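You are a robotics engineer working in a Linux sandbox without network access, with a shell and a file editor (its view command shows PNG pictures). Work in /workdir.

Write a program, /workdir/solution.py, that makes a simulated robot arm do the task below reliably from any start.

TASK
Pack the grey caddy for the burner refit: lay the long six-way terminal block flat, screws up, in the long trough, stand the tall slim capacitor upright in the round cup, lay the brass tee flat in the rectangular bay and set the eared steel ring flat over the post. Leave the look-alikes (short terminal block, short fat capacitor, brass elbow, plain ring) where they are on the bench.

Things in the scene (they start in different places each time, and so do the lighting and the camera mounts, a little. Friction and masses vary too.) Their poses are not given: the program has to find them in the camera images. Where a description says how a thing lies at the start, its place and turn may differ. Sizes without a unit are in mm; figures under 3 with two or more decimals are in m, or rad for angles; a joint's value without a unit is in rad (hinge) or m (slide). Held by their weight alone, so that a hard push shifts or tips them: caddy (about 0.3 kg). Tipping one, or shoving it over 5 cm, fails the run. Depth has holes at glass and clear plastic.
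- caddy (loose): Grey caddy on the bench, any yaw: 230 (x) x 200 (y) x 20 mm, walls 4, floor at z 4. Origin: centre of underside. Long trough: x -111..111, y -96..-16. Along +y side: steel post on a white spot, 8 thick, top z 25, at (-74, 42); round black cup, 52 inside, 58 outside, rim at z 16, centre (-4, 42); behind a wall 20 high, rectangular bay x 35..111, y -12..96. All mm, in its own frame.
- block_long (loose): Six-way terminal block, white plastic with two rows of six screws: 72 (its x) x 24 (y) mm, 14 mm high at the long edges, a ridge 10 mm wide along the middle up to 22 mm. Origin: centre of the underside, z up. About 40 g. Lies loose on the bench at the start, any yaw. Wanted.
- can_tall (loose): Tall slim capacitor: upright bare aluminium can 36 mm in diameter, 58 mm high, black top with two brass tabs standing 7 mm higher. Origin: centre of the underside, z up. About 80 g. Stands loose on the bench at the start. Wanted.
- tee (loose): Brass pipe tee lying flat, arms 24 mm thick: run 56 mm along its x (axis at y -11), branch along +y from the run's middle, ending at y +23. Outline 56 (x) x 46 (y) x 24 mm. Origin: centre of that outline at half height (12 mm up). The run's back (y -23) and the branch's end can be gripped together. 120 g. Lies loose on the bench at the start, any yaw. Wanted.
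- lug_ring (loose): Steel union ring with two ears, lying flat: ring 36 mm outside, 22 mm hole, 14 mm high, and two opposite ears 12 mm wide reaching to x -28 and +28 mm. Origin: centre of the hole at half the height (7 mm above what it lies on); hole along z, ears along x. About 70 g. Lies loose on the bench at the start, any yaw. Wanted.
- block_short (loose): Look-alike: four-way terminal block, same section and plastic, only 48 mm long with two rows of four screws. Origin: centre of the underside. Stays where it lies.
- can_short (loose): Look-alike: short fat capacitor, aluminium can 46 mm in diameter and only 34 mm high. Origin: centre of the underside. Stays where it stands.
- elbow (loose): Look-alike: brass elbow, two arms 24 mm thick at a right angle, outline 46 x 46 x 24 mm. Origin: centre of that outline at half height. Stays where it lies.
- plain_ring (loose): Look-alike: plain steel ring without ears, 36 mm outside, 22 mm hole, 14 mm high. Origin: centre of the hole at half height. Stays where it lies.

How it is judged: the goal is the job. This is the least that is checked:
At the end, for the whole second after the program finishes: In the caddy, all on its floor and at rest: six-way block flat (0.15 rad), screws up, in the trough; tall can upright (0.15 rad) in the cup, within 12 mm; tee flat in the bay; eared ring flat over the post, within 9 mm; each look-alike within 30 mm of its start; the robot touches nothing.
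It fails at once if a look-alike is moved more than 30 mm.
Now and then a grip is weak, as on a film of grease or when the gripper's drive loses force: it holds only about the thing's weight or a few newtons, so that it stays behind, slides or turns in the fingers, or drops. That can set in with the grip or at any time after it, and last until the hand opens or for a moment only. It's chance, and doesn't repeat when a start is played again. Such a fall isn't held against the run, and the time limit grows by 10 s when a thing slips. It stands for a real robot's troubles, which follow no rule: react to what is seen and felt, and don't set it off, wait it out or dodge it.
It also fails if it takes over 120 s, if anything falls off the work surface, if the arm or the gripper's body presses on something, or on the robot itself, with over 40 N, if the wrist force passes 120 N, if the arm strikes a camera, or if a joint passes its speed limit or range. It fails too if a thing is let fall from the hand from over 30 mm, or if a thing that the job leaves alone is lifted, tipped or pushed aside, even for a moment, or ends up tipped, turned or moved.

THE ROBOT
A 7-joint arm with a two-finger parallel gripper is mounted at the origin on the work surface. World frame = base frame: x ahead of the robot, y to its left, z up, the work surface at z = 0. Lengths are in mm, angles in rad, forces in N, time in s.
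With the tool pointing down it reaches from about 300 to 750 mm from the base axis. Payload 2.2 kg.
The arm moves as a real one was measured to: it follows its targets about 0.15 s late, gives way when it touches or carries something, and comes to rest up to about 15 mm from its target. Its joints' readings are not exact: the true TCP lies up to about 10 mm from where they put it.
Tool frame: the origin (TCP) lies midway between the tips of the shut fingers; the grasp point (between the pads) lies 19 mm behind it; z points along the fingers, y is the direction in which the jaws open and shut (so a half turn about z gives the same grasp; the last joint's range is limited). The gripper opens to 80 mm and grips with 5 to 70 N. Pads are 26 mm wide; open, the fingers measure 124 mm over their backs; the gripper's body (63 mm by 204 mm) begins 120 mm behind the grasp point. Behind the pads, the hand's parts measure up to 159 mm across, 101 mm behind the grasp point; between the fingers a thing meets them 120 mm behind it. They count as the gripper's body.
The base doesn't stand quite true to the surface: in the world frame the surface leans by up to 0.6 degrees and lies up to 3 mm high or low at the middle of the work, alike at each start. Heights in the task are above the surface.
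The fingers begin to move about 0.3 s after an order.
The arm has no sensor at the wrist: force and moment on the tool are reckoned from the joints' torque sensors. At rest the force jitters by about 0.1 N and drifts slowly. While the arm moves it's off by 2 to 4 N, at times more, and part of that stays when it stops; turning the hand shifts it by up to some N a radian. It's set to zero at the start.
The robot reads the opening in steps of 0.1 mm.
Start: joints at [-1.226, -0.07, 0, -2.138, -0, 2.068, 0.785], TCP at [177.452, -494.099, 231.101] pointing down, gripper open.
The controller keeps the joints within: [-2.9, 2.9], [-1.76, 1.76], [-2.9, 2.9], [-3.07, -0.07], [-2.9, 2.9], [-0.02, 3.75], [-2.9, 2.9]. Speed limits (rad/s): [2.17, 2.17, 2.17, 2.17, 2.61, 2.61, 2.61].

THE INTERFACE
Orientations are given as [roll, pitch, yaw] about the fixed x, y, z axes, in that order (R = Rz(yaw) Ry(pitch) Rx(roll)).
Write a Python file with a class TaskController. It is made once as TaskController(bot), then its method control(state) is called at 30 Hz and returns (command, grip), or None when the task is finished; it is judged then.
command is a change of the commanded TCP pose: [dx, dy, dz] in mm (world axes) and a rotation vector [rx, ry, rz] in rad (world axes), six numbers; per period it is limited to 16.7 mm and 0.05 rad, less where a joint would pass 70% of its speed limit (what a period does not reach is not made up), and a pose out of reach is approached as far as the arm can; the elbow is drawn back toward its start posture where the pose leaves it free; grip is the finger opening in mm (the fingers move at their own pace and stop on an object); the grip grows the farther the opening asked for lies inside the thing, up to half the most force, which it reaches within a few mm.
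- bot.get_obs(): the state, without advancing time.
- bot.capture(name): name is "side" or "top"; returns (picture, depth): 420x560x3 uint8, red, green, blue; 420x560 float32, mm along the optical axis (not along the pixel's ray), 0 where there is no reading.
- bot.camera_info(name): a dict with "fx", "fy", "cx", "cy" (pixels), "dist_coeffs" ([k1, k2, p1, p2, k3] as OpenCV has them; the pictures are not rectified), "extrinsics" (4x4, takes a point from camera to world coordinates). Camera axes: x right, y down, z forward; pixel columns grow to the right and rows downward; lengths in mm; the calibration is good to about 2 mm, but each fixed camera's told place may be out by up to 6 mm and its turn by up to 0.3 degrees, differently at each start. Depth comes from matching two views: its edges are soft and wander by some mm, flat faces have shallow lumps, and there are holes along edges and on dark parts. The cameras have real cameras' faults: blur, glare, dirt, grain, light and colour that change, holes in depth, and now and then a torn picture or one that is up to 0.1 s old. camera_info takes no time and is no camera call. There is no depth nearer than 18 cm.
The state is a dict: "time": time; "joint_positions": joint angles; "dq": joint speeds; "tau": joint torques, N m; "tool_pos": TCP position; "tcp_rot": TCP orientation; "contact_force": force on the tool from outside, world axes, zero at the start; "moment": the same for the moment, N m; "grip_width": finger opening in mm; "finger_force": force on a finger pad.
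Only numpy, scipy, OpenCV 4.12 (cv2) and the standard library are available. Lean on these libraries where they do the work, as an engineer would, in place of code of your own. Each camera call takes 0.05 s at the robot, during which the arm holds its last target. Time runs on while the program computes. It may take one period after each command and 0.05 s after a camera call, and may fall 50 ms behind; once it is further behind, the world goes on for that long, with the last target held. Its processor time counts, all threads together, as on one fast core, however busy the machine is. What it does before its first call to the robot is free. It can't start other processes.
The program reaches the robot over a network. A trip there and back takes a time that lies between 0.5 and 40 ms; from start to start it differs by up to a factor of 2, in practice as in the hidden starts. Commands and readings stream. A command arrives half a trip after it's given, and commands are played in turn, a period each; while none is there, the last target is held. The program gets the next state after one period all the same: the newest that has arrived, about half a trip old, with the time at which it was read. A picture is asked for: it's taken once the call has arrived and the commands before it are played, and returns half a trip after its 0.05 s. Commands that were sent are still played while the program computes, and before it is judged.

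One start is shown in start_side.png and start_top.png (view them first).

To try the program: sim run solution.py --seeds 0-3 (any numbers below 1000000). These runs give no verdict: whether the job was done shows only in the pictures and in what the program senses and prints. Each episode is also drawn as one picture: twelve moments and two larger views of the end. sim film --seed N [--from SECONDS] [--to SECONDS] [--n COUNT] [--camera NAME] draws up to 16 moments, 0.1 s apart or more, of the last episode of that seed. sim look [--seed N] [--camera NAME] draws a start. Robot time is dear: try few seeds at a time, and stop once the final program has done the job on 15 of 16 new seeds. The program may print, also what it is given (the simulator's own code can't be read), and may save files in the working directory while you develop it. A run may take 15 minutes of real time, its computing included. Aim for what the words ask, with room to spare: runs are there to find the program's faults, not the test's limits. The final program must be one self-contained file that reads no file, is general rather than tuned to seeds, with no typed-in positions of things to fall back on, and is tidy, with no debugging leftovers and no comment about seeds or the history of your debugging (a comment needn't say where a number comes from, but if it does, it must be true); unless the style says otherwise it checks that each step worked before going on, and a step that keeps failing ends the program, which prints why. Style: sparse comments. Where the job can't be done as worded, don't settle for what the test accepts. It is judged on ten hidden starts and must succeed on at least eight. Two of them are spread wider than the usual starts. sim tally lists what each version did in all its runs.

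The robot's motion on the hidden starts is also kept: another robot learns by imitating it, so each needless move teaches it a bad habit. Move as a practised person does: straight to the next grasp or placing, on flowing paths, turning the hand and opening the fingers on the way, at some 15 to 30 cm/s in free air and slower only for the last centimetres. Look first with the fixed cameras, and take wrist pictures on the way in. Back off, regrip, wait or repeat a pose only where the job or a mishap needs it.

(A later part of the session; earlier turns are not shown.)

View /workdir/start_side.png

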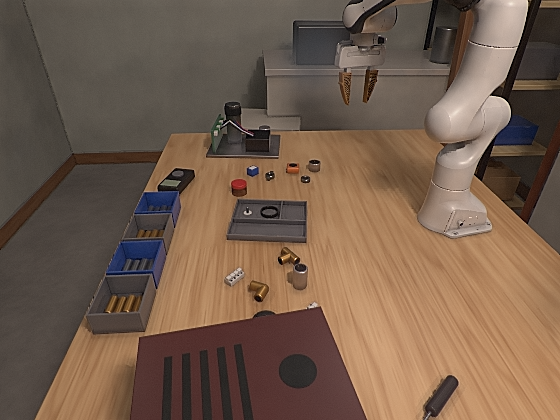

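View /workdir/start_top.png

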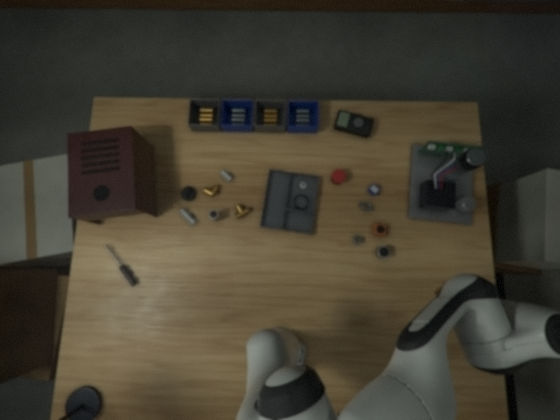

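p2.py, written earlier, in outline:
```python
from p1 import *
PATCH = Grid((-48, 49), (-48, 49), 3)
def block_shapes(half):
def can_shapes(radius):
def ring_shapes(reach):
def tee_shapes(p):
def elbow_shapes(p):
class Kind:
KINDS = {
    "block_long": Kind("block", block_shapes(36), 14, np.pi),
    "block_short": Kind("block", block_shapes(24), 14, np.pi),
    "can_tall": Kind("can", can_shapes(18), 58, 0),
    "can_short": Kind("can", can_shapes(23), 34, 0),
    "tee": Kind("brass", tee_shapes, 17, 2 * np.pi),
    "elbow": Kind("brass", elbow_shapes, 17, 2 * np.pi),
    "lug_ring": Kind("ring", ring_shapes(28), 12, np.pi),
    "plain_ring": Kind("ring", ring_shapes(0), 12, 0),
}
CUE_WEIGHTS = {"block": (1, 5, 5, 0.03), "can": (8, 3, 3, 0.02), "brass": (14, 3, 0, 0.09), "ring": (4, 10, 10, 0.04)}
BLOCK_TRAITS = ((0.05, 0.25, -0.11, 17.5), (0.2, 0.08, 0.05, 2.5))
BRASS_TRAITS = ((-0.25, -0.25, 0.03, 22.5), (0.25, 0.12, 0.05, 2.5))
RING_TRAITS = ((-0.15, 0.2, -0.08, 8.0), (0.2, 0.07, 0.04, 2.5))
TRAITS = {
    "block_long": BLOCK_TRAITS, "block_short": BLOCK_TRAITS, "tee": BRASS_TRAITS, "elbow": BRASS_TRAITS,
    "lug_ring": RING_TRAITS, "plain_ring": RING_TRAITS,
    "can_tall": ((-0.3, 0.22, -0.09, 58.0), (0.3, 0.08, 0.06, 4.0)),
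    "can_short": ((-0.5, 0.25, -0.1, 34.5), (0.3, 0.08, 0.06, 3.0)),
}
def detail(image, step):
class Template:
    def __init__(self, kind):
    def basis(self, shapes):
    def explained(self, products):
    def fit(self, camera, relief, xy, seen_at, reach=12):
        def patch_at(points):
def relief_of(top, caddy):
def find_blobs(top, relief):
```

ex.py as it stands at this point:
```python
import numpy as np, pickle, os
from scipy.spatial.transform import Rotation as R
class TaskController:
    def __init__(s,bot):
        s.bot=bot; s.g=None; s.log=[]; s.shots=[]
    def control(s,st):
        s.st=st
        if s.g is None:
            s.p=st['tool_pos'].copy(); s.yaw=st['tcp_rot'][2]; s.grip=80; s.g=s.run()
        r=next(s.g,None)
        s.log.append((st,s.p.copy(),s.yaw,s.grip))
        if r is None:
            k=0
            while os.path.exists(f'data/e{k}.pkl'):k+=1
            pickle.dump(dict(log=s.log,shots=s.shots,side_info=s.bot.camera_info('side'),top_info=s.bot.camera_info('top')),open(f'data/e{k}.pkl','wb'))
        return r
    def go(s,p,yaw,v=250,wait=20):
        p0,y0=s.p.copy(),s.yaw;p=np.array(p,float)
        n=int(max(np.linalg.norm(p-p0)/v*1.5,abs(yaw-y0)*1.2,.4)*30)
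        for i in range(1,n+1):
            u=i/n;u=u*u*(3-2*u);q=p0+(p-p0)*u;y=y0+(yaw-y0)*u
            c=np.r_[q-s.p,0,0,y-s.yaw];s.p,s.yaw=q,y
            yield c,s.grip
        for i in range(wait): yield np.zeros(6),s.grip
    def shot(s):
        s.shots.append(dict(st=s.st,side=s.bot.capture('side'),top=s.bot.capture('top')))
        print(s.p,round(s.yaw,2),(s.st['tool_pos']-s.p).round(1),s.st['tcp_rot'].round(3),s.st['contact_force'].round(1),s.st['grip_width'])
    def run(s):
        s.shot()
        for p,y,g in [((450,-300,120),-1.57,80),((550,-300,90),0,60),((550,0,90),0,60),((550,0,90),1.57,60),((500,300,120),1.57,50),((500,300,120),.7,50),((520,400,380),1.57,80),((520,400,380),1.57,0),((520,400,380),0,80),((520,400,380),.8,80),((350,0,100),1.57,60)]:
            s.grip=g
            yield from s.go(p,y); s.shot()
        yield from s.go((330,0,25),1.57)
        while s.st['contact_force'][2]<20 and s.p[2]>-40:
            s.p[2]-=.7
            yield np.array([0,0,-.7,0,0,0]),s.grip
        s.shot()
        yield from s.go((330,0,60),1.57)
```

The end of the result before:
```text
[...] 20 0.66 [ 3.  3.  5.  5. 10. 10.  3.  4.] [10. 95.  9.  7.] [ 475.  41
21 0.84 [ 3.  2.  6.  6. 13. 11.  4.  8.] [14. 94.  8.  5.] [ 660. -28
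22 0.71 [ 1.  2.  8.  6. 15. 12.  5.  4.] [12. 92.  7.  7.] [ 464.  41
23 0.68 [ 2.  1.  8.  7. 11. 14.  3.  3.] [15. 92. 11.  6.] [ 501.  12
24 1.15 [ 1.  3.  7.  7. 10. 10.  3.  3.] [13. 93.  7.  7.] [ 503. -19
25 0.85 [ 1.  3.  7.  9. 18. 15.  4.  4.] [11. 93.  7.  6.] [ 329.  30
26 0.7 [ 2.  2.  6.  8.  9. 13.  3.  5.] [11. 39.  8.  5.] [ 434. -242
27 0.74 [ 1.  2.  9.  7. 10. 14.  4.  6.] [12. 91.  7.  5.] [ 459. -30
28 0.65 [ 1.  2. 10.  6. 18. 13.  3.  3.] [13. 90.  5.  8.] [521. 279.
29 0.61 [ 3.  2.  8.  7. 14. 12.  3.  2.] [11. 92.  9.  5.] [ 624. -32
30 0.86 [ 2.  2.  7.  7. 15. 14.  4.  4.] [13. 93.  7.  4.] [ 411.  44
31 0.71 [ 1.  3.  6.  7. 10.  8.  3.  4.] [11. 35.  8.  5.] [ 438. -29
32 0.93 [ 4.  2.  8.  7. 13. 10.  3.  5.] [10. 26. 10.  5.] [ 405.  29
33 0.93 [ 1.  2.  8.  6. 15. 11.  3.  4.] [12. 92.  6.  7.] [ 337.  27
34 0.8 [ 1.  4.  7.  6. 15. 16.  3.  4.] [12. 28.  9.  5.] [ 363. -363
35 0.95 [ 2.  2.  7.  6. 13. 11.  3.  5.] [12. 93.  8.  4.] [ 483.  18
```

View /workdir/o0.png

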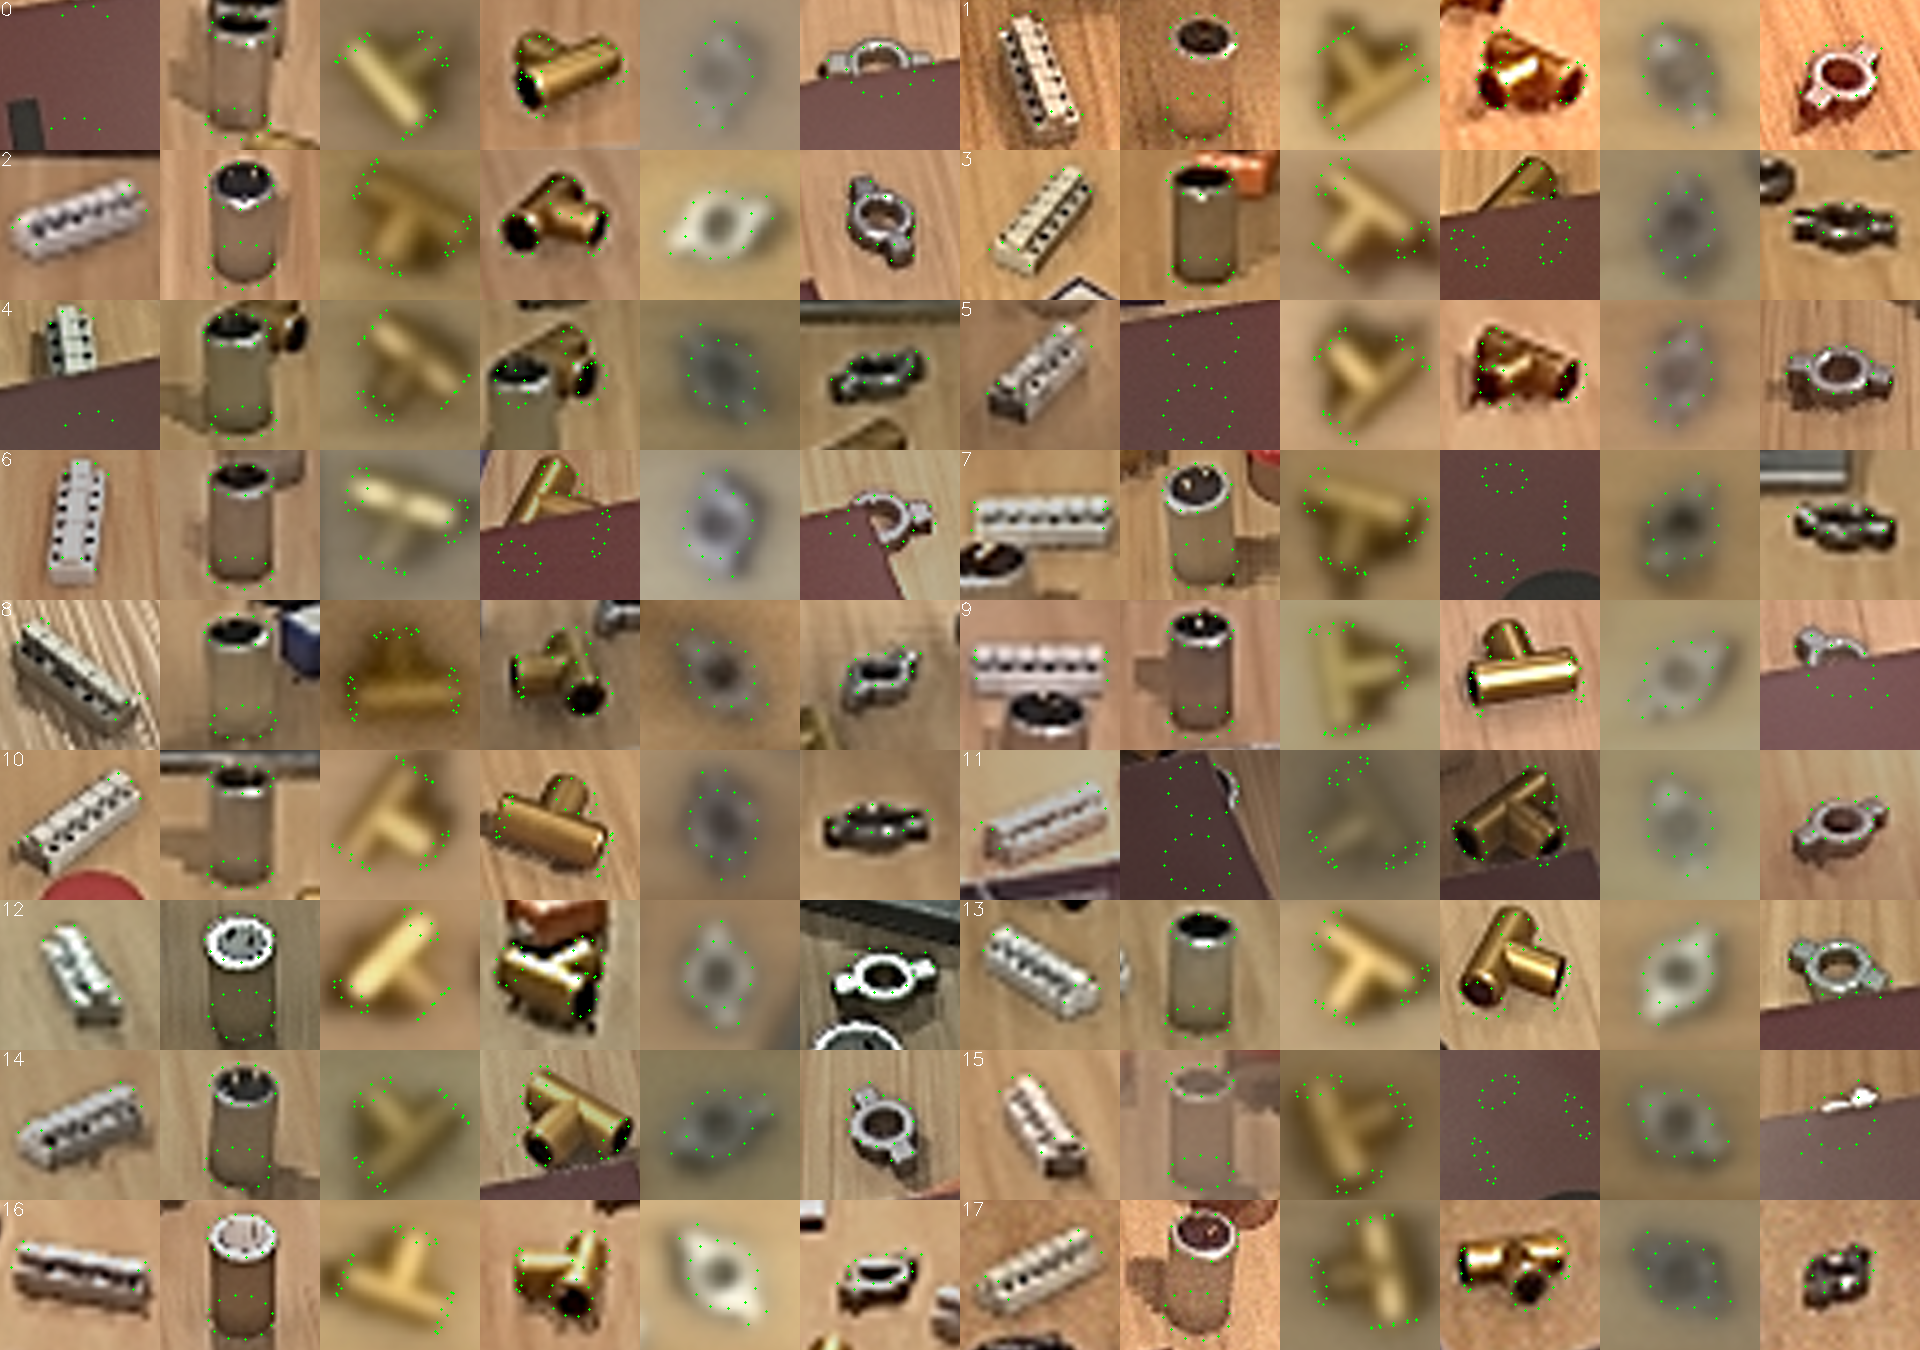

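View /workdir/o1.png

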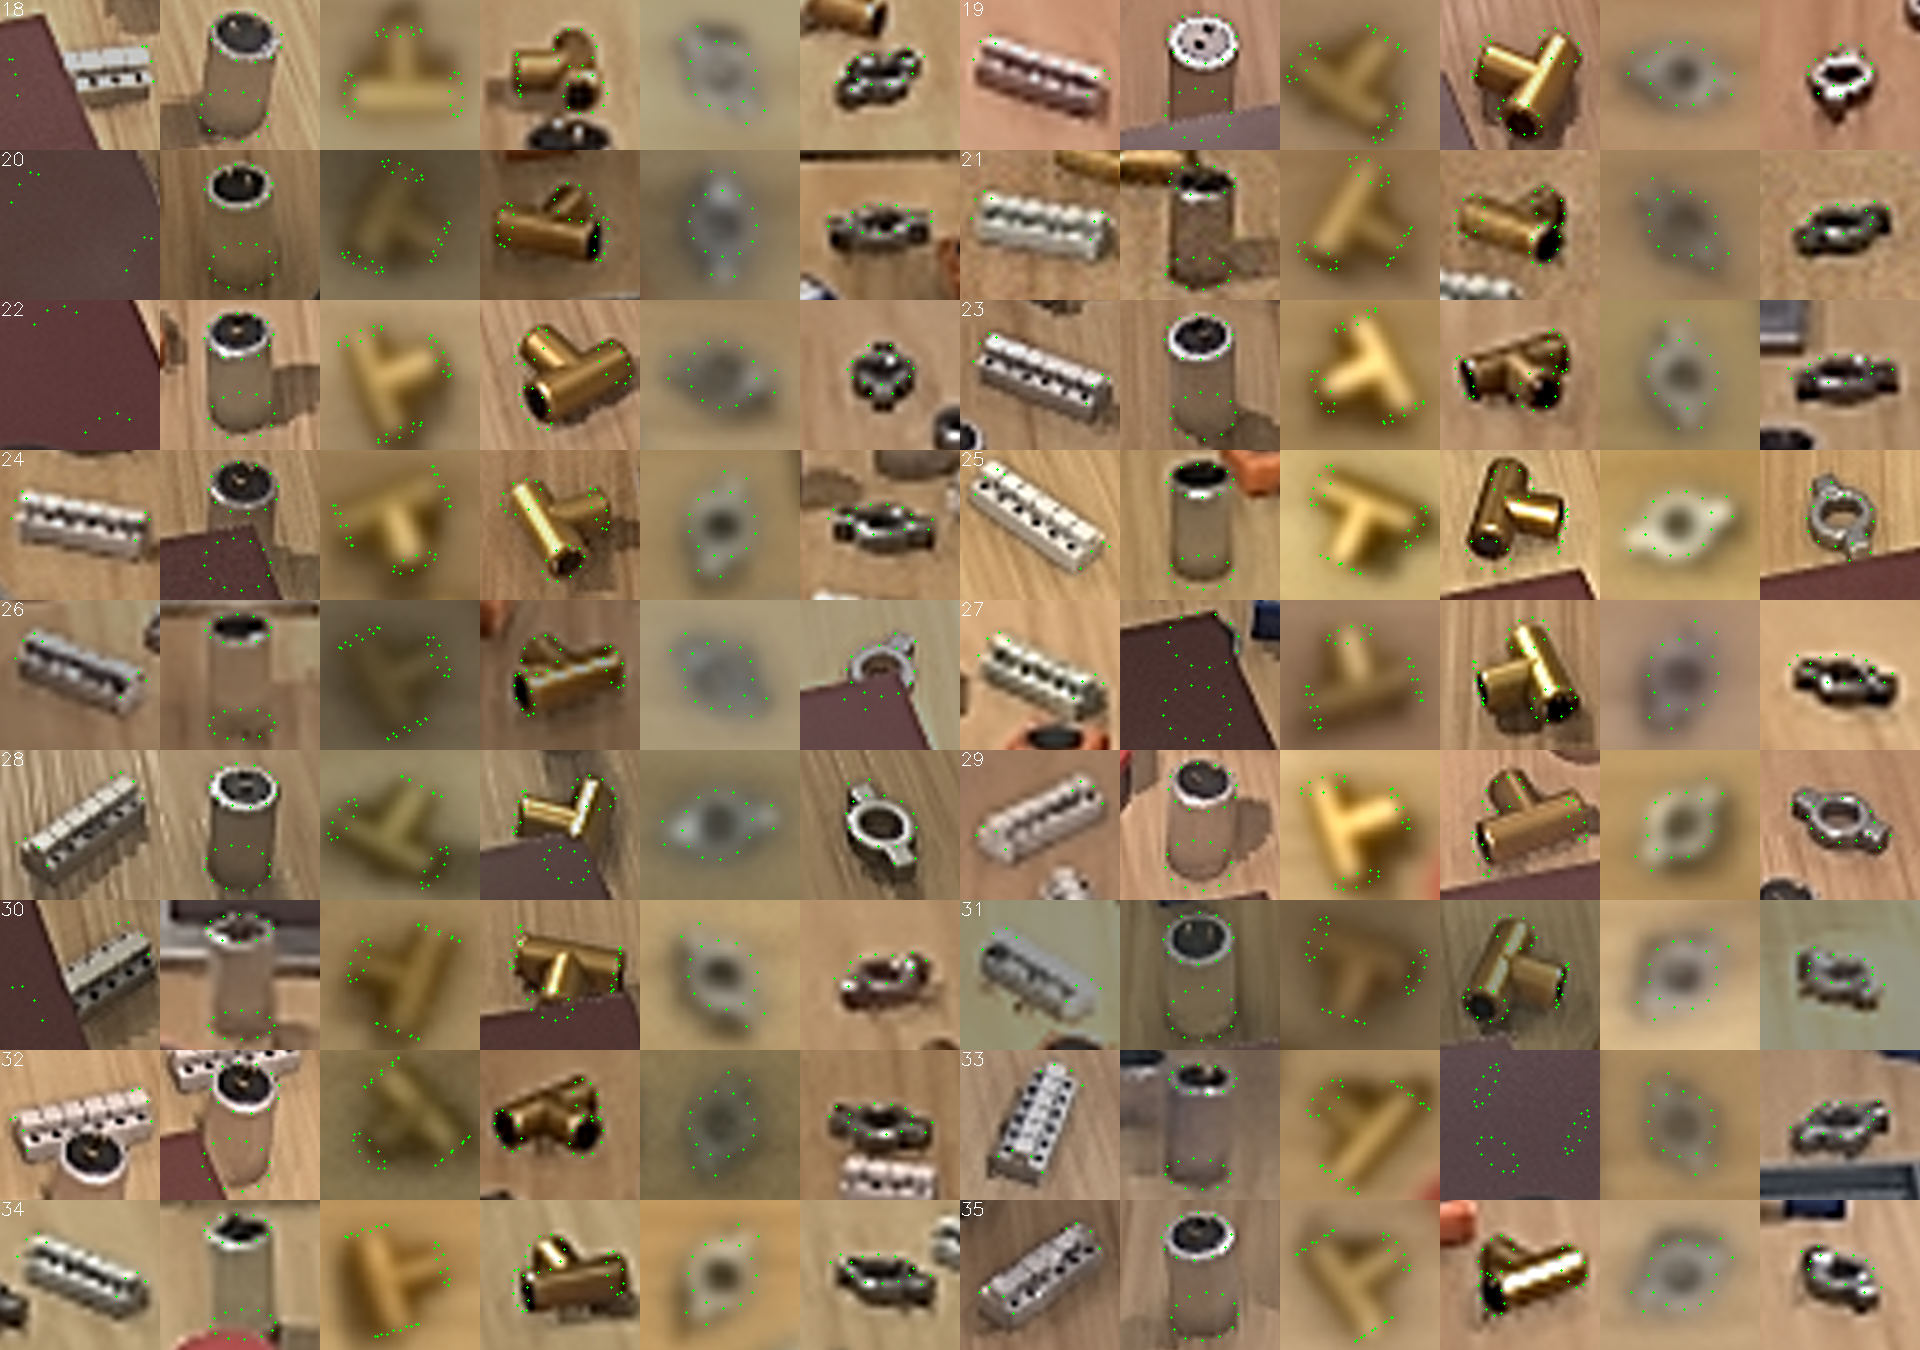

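```bash
cd /workdir; export OMP_NUM_THREADS=1 OPENBLAS_NUM_THREADS=1; cat > p3.py <<'E'
from p2 import *
# ---------------------------------------------------------------- the hand

# A finger is a wedge: its thickness at each distance from the tip.
FINGER_RISE = np.array([0.0, 6.0, 31.0, 56.0, 86.0, 120.0])
FINGER_THICKNESS = np.array([0.8, 3.0, 15.0, 25.5, 34.5, 39.0])
BODY_CORNERS = np.array([(x * w, y * 102.0, z) for w, z in ((22, -137), (32, -215)) for x in (-1, 1) for y in (-1, 1)])


def finger_corners(opening):
    """Corners of both fingers in the tool frame."""
    profile = np.r_[np.c_[FINGER_THICKNESS, -FINGER_RISE], [[0, 0], [0, -120]]]
    return np.array([[(x, side * (opening / 2 + y), z) for y, z in profile for x in (-13, 13)] for side in (-1, 1)])


def yellowness(picture):
    r, g, b = cv2.split(blur(picture, 0.8))
    return (r - b) / (r + b + 12)


class FingerFit:
    """Finds the amber fingers in a side picture, against the view from the start."""

    FINE = 4
    STEPS = np.array([1.0, 1.0, 1.0, 0.02, 0.02, 0.04])

    def __init__(self, side, backdrop, picture, position, rotation, opening, load):
        self.camera, self.position, self.rotation = side.camera, position, rotation
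        self.corners = finger_corners(opening)
        uv = self.pixels(self.corners, np.zeros(6)).reshape(-1, 2)
        self.low = np.clip(uv.min(0).astype(int) - 12, 0, [540, 400])
        high = np.clip(uv.max(0).astype(int) + 13, self.low + 20, [560, 420])
        self.size = high - self.low
        self.window = np.s_[self.low[1]:high[1], self.low[0]:high[0]]
        self.image, self.backdrop = yellowness(picture[self.window]), backdrop[self.window]
        distance = np.linalg.norm(side.points[self.window] - self.camera.pos, axis=-1)
        front = side.seen[self.window] & (distance < np.linalg.norm(position - self.camera.pos) - 30)
        hidden = front | ~side.seen[self.window] & ndimage.binary_dilation(front, iterations=5)
        hidden |= self.cover([BODY_CORNERS] + load, np.zeros(6)) > 0.1
        self.usable = ~ndimage.binary_dilation(hidden, iterations=2)

    def pixels(self, points, error):
        return self.camera.project(points @ (turn(error[3:]) @ self.rotation).T + self.position + error[:3])

    def cover(self, solids, error):
        canvas = np.zeros(self.size[::-1] * self.FINE, np.uint8)
        for solid in solids:
            uv = (self.pixels(solid, error) - self.low + 0.5) * self.FINE - 0.5
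            cv2.fillConvexPoly(canvas, cv2.convexHull(np.round(uv * 16).astype(np.int32)), 255, shift=4)
        return cv2.resize(canvas, tuple(self.size), interpolation=cv2.INTER_AREA) / np.float32(255)

    def draw(self, error):
        return blur(self.cover(self.corners, error), 1.2)

    def solve(self, prior):
        """The hand's pose error (shift, turn) and its information matrix, or None if the fingers are not seen."""
        share = self.draw(np.zeros(6))
        if (share * self.usable).sum() < 0.35 * share.sum() or share.sum() < 50:
            return None
        backdrop = self.backdrop + np.median((self.image - self.backdrop)[self.usable & (share < 0.05)])
        amber = np.percentile(self.image[self.usable & (share > 0.5)], 70)
        gain = (np.minimum((self.image - backdrop) ** 2, 0.05) - np.minimum((self.image - amber) ** 2, 0.05)) * self.usable
        score = cv2.matchTemplate(gain.astype(np.float32), share[7:-7, 7:-7].astype(np.float32), cv2.TM_CCORR)
        shift = np.array(cv2.minMaxLoc(score)[3]) - 7.0
        pitch = (self.position - self.camera.pos) @ self.camera.rot[:, 2] / self.camera.focal[0]
        error = np.r_[self.camera.rot[:, :2] @ shift * pitch, 0, 0, 0]
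        for attempt in range(5):
            share = self.draw(error)
            inner = self.usable & (share > 0.6)
            if inner.sum() < 20:
                return None
            amber = masked_blur(self.image, inner, 4) if attempt else amber
            band = self.usable & (share > 0.03) & (share < 0.97)
            contrast = (amber - backdrop)[band]
            misfit = (self.image - backdrop)[band] - share[band] * contrast
            if attempt % 2 == 0:
                changes = np.stack([self.draw(error + s) - self.draw(error - s) for s in np.diag(self.STEPS)], -1) / (2 * self.STEPS)
            slopes = changes[band] * contrast[:, None]
            noise = max(1.5 * np.median(abs(misfit)), 0.012)
            weight = 1 / (1 + (misfit / (2 * noise)) ** 2) / (16 * noise**2)
            information = slopes.T @ (slopes * weight[:, None])
            error = error + np.linalg.solve(information + prior, slopes.T @ (misfit * weight) - prior @ error)
        self.noise, self.contrast = noise, np.median(contrast)
        if np.median(contrast) < 2 * noise:
            return None
        return error, information
E
cat > t5.py <<'E'
from p3 import *
import pickle,time
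np.set_printoptions(suppress=True,precision=1,linewidth=150)
d=pickle.load(open('data/e0.pkl','rb'));cam=Camera(d['side_info']);pic,dp=merge_frames([d['shots'][0]['side']]);cam.level(dp,.85);side=View(cam,pic,dp);bg=yellowness(pic)
T=[]
for s in d['shots'][1:]:
    st=s['st'];p=BENCH_TILT@st['tool_pos']+BENCH_SHIFT;Rm=BENCH_TILT@Rotation.from_euler('xyz',st['tcp_rot']).as_matrix()
    t=time.process_time();f=FingerFit(side,bg,s['side'][0],p,Rm,st['grip_width'],[]);pr=np.diag(1/np.array([8,8,8,.03,.03,.03])**2);r=f.solve(pr);t=time.process_time()-t
    if r is None: print('none');e=np.zeros(6)
    else:
        e,I=r;S=[1,1,1,1e3,1e3,1e3];ray=p-cam.pos;ray/=np.linalg.norm(ray)
        print(p.round(),st['tcp_rot'][2].round(1),e*S,np.sqrt(np.diag(np.linalg.inv(I+pr)))*S,round(f.noise,3),round(f.contrast,2),round(t,3))
    F=300/max(f.size);M=np.array([[F,0,0],[0,F,0.]])
    a=cv2.warpAffine(s['side'][0][f.window][...,::-1].copy(),M,(300,300),flags=cv2.INTER_CUBIC)
    b=cv2.warpAffine(cv2.cvtColor(np.clip(f.image*400*(.6+.4*f.usable),0,255).astype(np.uint8),cv2.COLOR_GRAY2BGR),M,(300,300),flags=cv2.INTER_CUBIC)
    for c in f.corners:
        for im in(a,b):cv2.polylines(im,[cv2.convexHull(((f.pixels(c,e)-f.low)*F).round().astype(np.int32))],True,(0,255,0),1)
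    T.append(np.hstack([a,b]))
cv2.imwrite('o.png',np.vstack([np.hstack(T[i:i+3]) for i in(0,3,6,9)]))
E
python3 t5.py
```

View /workdir/o.png

```text
[ 445. -295.  120.] -1.6 [ -1.7   6.5  -6.3 -13.4  14.2 -26.4] [ 1.2  4.   1.6 25.9 10.6 21.7] 0.034 0.23 0.028
[ 551. -300.   88.] -0.0 [-1.7 -0.4 -5.3 -3.2  4.6 25.4] [ 0.9  5.7  3.8 28.7 16.5 14.5] 0.033 0.29 0.023
[550.  -2.  85.] 0.0 [-5.8  2.3 -3.6 -0.8 16.  -8.7] [ 1.3  6.4  4.1 29.8 17.6 23.9] 0.044 0.2 0.021
[550.  -1.  85.] 1.6 [ -4.8   8.9  -2.2 -12.8  12.2  -2.4] [ 1.4  5.5  3.8 28.8 17.5 28.7] 0.041 0.11 0.023
[501. 303. 115.] 1.6 [ -5.9   2.9  -2.6 -33.   29.7 -13.7] [ 1.   3.   2.9 24.2 10.5 21.4] 0.043 0.16 0.025
[504. 300. 114.] 0.7 [-6.2  2.7  0.7 -8.9 22.9 26.1] [ 1.   4.   3.7 24.  10.4 17.6] 0.046 0.18 0.027
[524. 405. 374.] 1.6 [ -6.9   2.2  -5.5 -39.8  33.1 -21.7] [ 0.4  1.9  0.6 18.7  4.9 15.7] 0.046 0.21 0.034
[525. 403. 374.] 1.6 [ -5.7   5.4  -5.7 -16.4  21.3  -3.7] [ 0.5  1.9  0.6 18.5  4.9 13.4] 0.038 0.18 0.029
[527. 400. 374.] 0.0 [-7.5 -3.8 -5.7  2.9 15.1 14.1] [ 0.5  2.8  1.7 13.5  7.3  4.4] 0.034 0.18 0.025
[523. 405. 374.] 0.8 [ -6.5  -1.7  -4.8 -17.3  26.   38.4] [0.5 1.8 0.8 9.1 6.  6.6] 0.043 0.2 0.034
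[348.   1.  98.] 1.6 [ -2.8   5.1  -3.4 -13.7   8.9 -18.4] [ 1.6  4.7  3.2 28.1 16.2 24.8] 0.032 0.12 0.022
[326.  -2.   3.] 1.6 [-3.5  0.7 -4.3 -8.6  8.3 -7.9] [ 1.8  4.5  3.9 27.  14.9 23. ] 0.031 0.15 0.021
```

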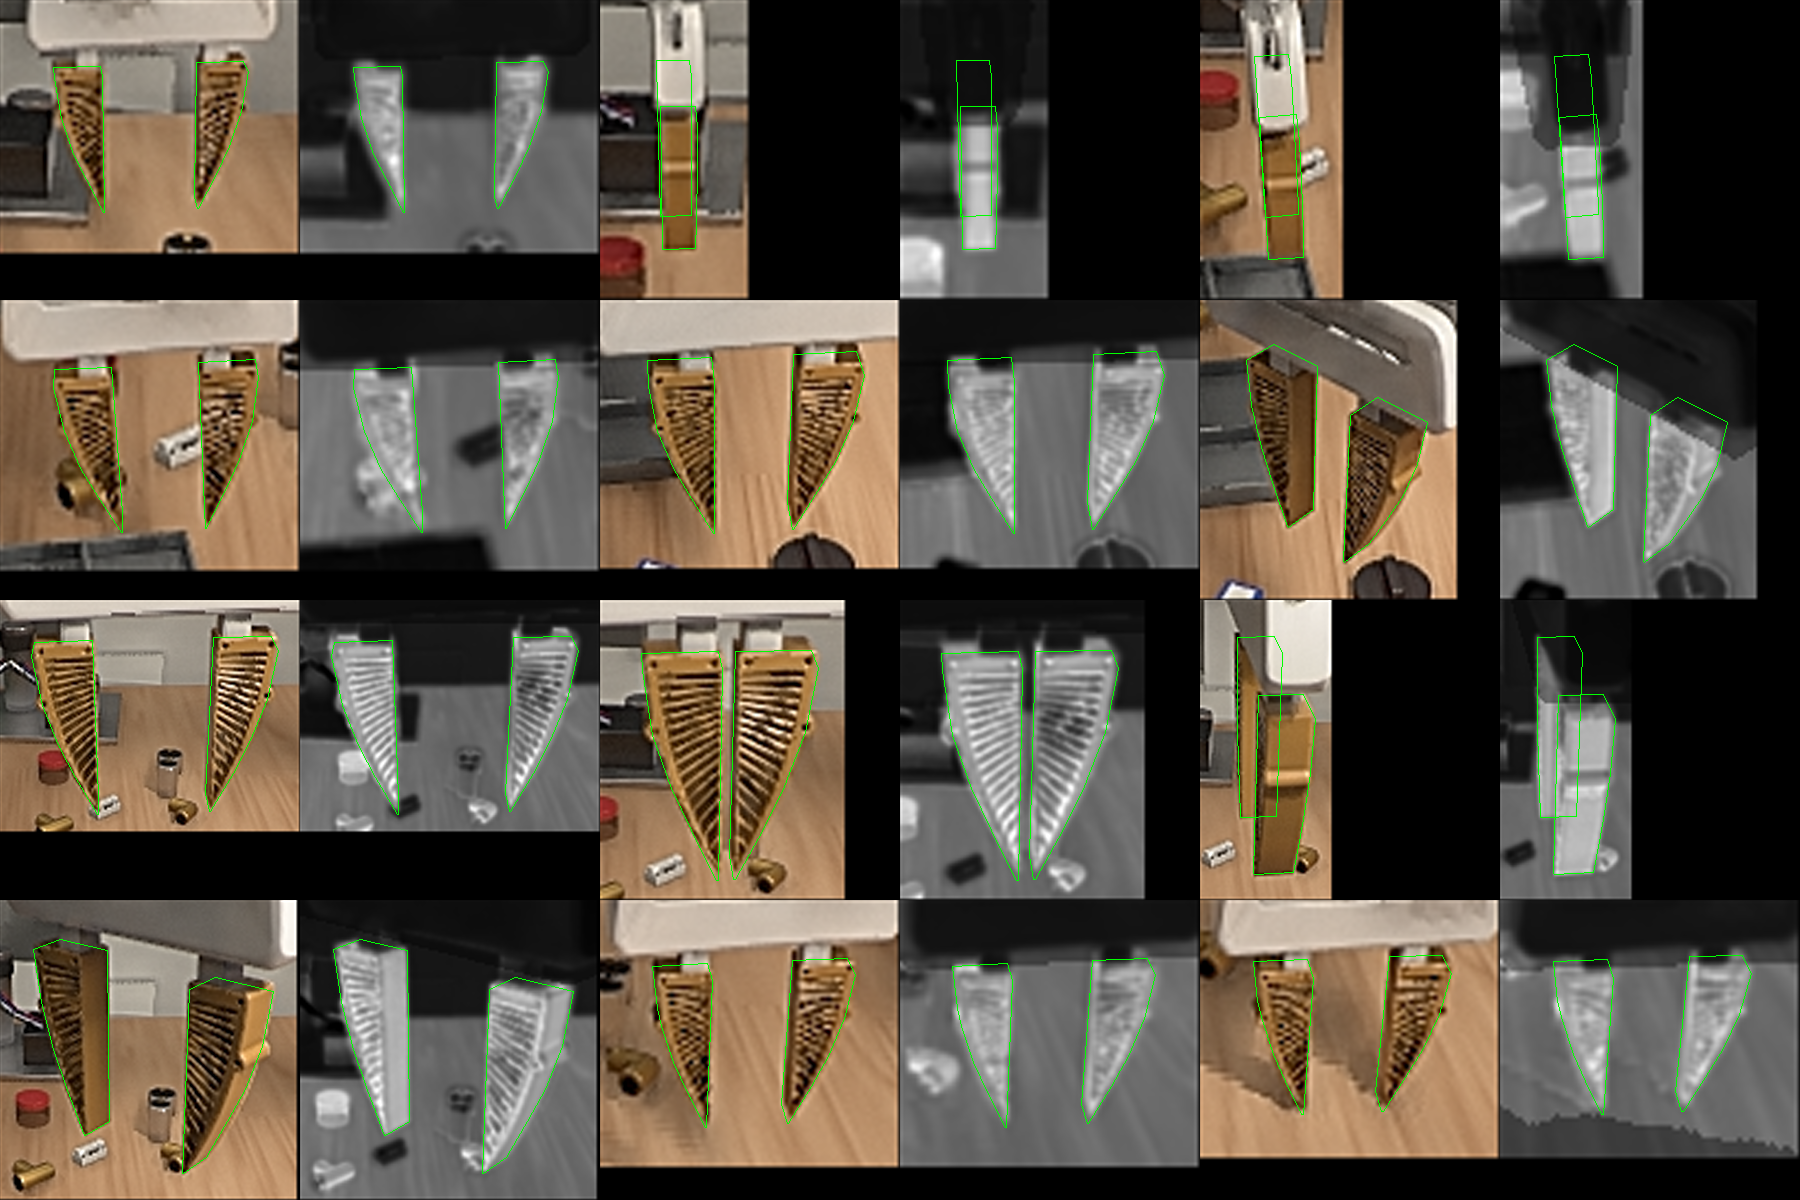

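```bash
cd /workdir; export OMP_NUM_THREADS=1 OPENBLAS_NUM_THREADS=1; python3 - <<'E'
s=open('ex.py').read()
s=s[:s.index('    def shot')]+'''    def shot(s):
        s.shots.append(dict(st=s.st,side=s.bot.capture('side'),touch=s.touch))
    def run(s):
        s.touch=False
        for i in range(3):s.shot()
        for p,ys in [((430,-300,95),(-1.5,-.8,0,.8)),((650,-80,95),(.8,0,-.8,-1.5)),((400,250,95),(-1.5,-.8,0,.8))]:
            for y in ys:
                s.grip=56
                yield from s.go(p,y,wait=8); s.shot()
        for p,y in [((270,150),.8),((270,-150),0)]:
            yield from s.go((*p,95),y,wait=0)
            yield from s.go((*p,20),y,wait=10)
            f0=s.st['contact_force'][2]
            while s.st['contact_force'][2]<f0+5 and s.p[2]>-40:
                s.p[2]-=1
                yield np.array([0,0,-1,0,0,0]),s.grip
            s.touch=True;s.shot();s.touch=False
            yield from s.go((*p,95),y,wait=0)
'''
s=s.replace("while os.path.exists(f'data/e{k}.pkl'):k+=1","while os.path.exists(f'data/e{k}.pkl'):k+=1\n            open(f'data/e{k}.pkl','wb');print(k)")
open('ex.py','w').write(s)
E
sim run ex.py --seeds 1-4
```

```text
seed 1: ran (27.03 s)
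  peaks (forces smoothed over 0.04 s; joint_speed as a share of its limit): {'wrist_N': 27.31, 'joint_speed': 0.59}
  printed:
    4
seed 2: ran (27.04 s)
  peaks (forces smoothed over 0.04 s; joint_speed as a share of its limit): {'wrist_N': 27.35, 'joint_speed': 0.59}
  printed:
    2
seed 3: ran (27.02 s)
  peaks (forces smoothed over 0.04 s; joint_speed as a share of its limit): {'wrist_N': 27.34, 'joint_speed': 0.59}
  printed:
    3
seed 4: ran (27.1 s, 0.07 s of it while the program computed)
  peaks (forces smoothed over 0.04 s; joint_speed as a share of its limit): {'wrist_N': 27.31, 'joint_speed': 0.59}
  printed:
    1
seed 1 drawn, picture: /workdir/pics/film_41_1.png
seed 2 drawn, picture: /workdir/pics/film_41_2.png
seed 3 drawn, picture: /workdir/pics/film_41_3.png
seed 4 drawn, picture: /workdir/pics/film_41_4.png
4 run
```

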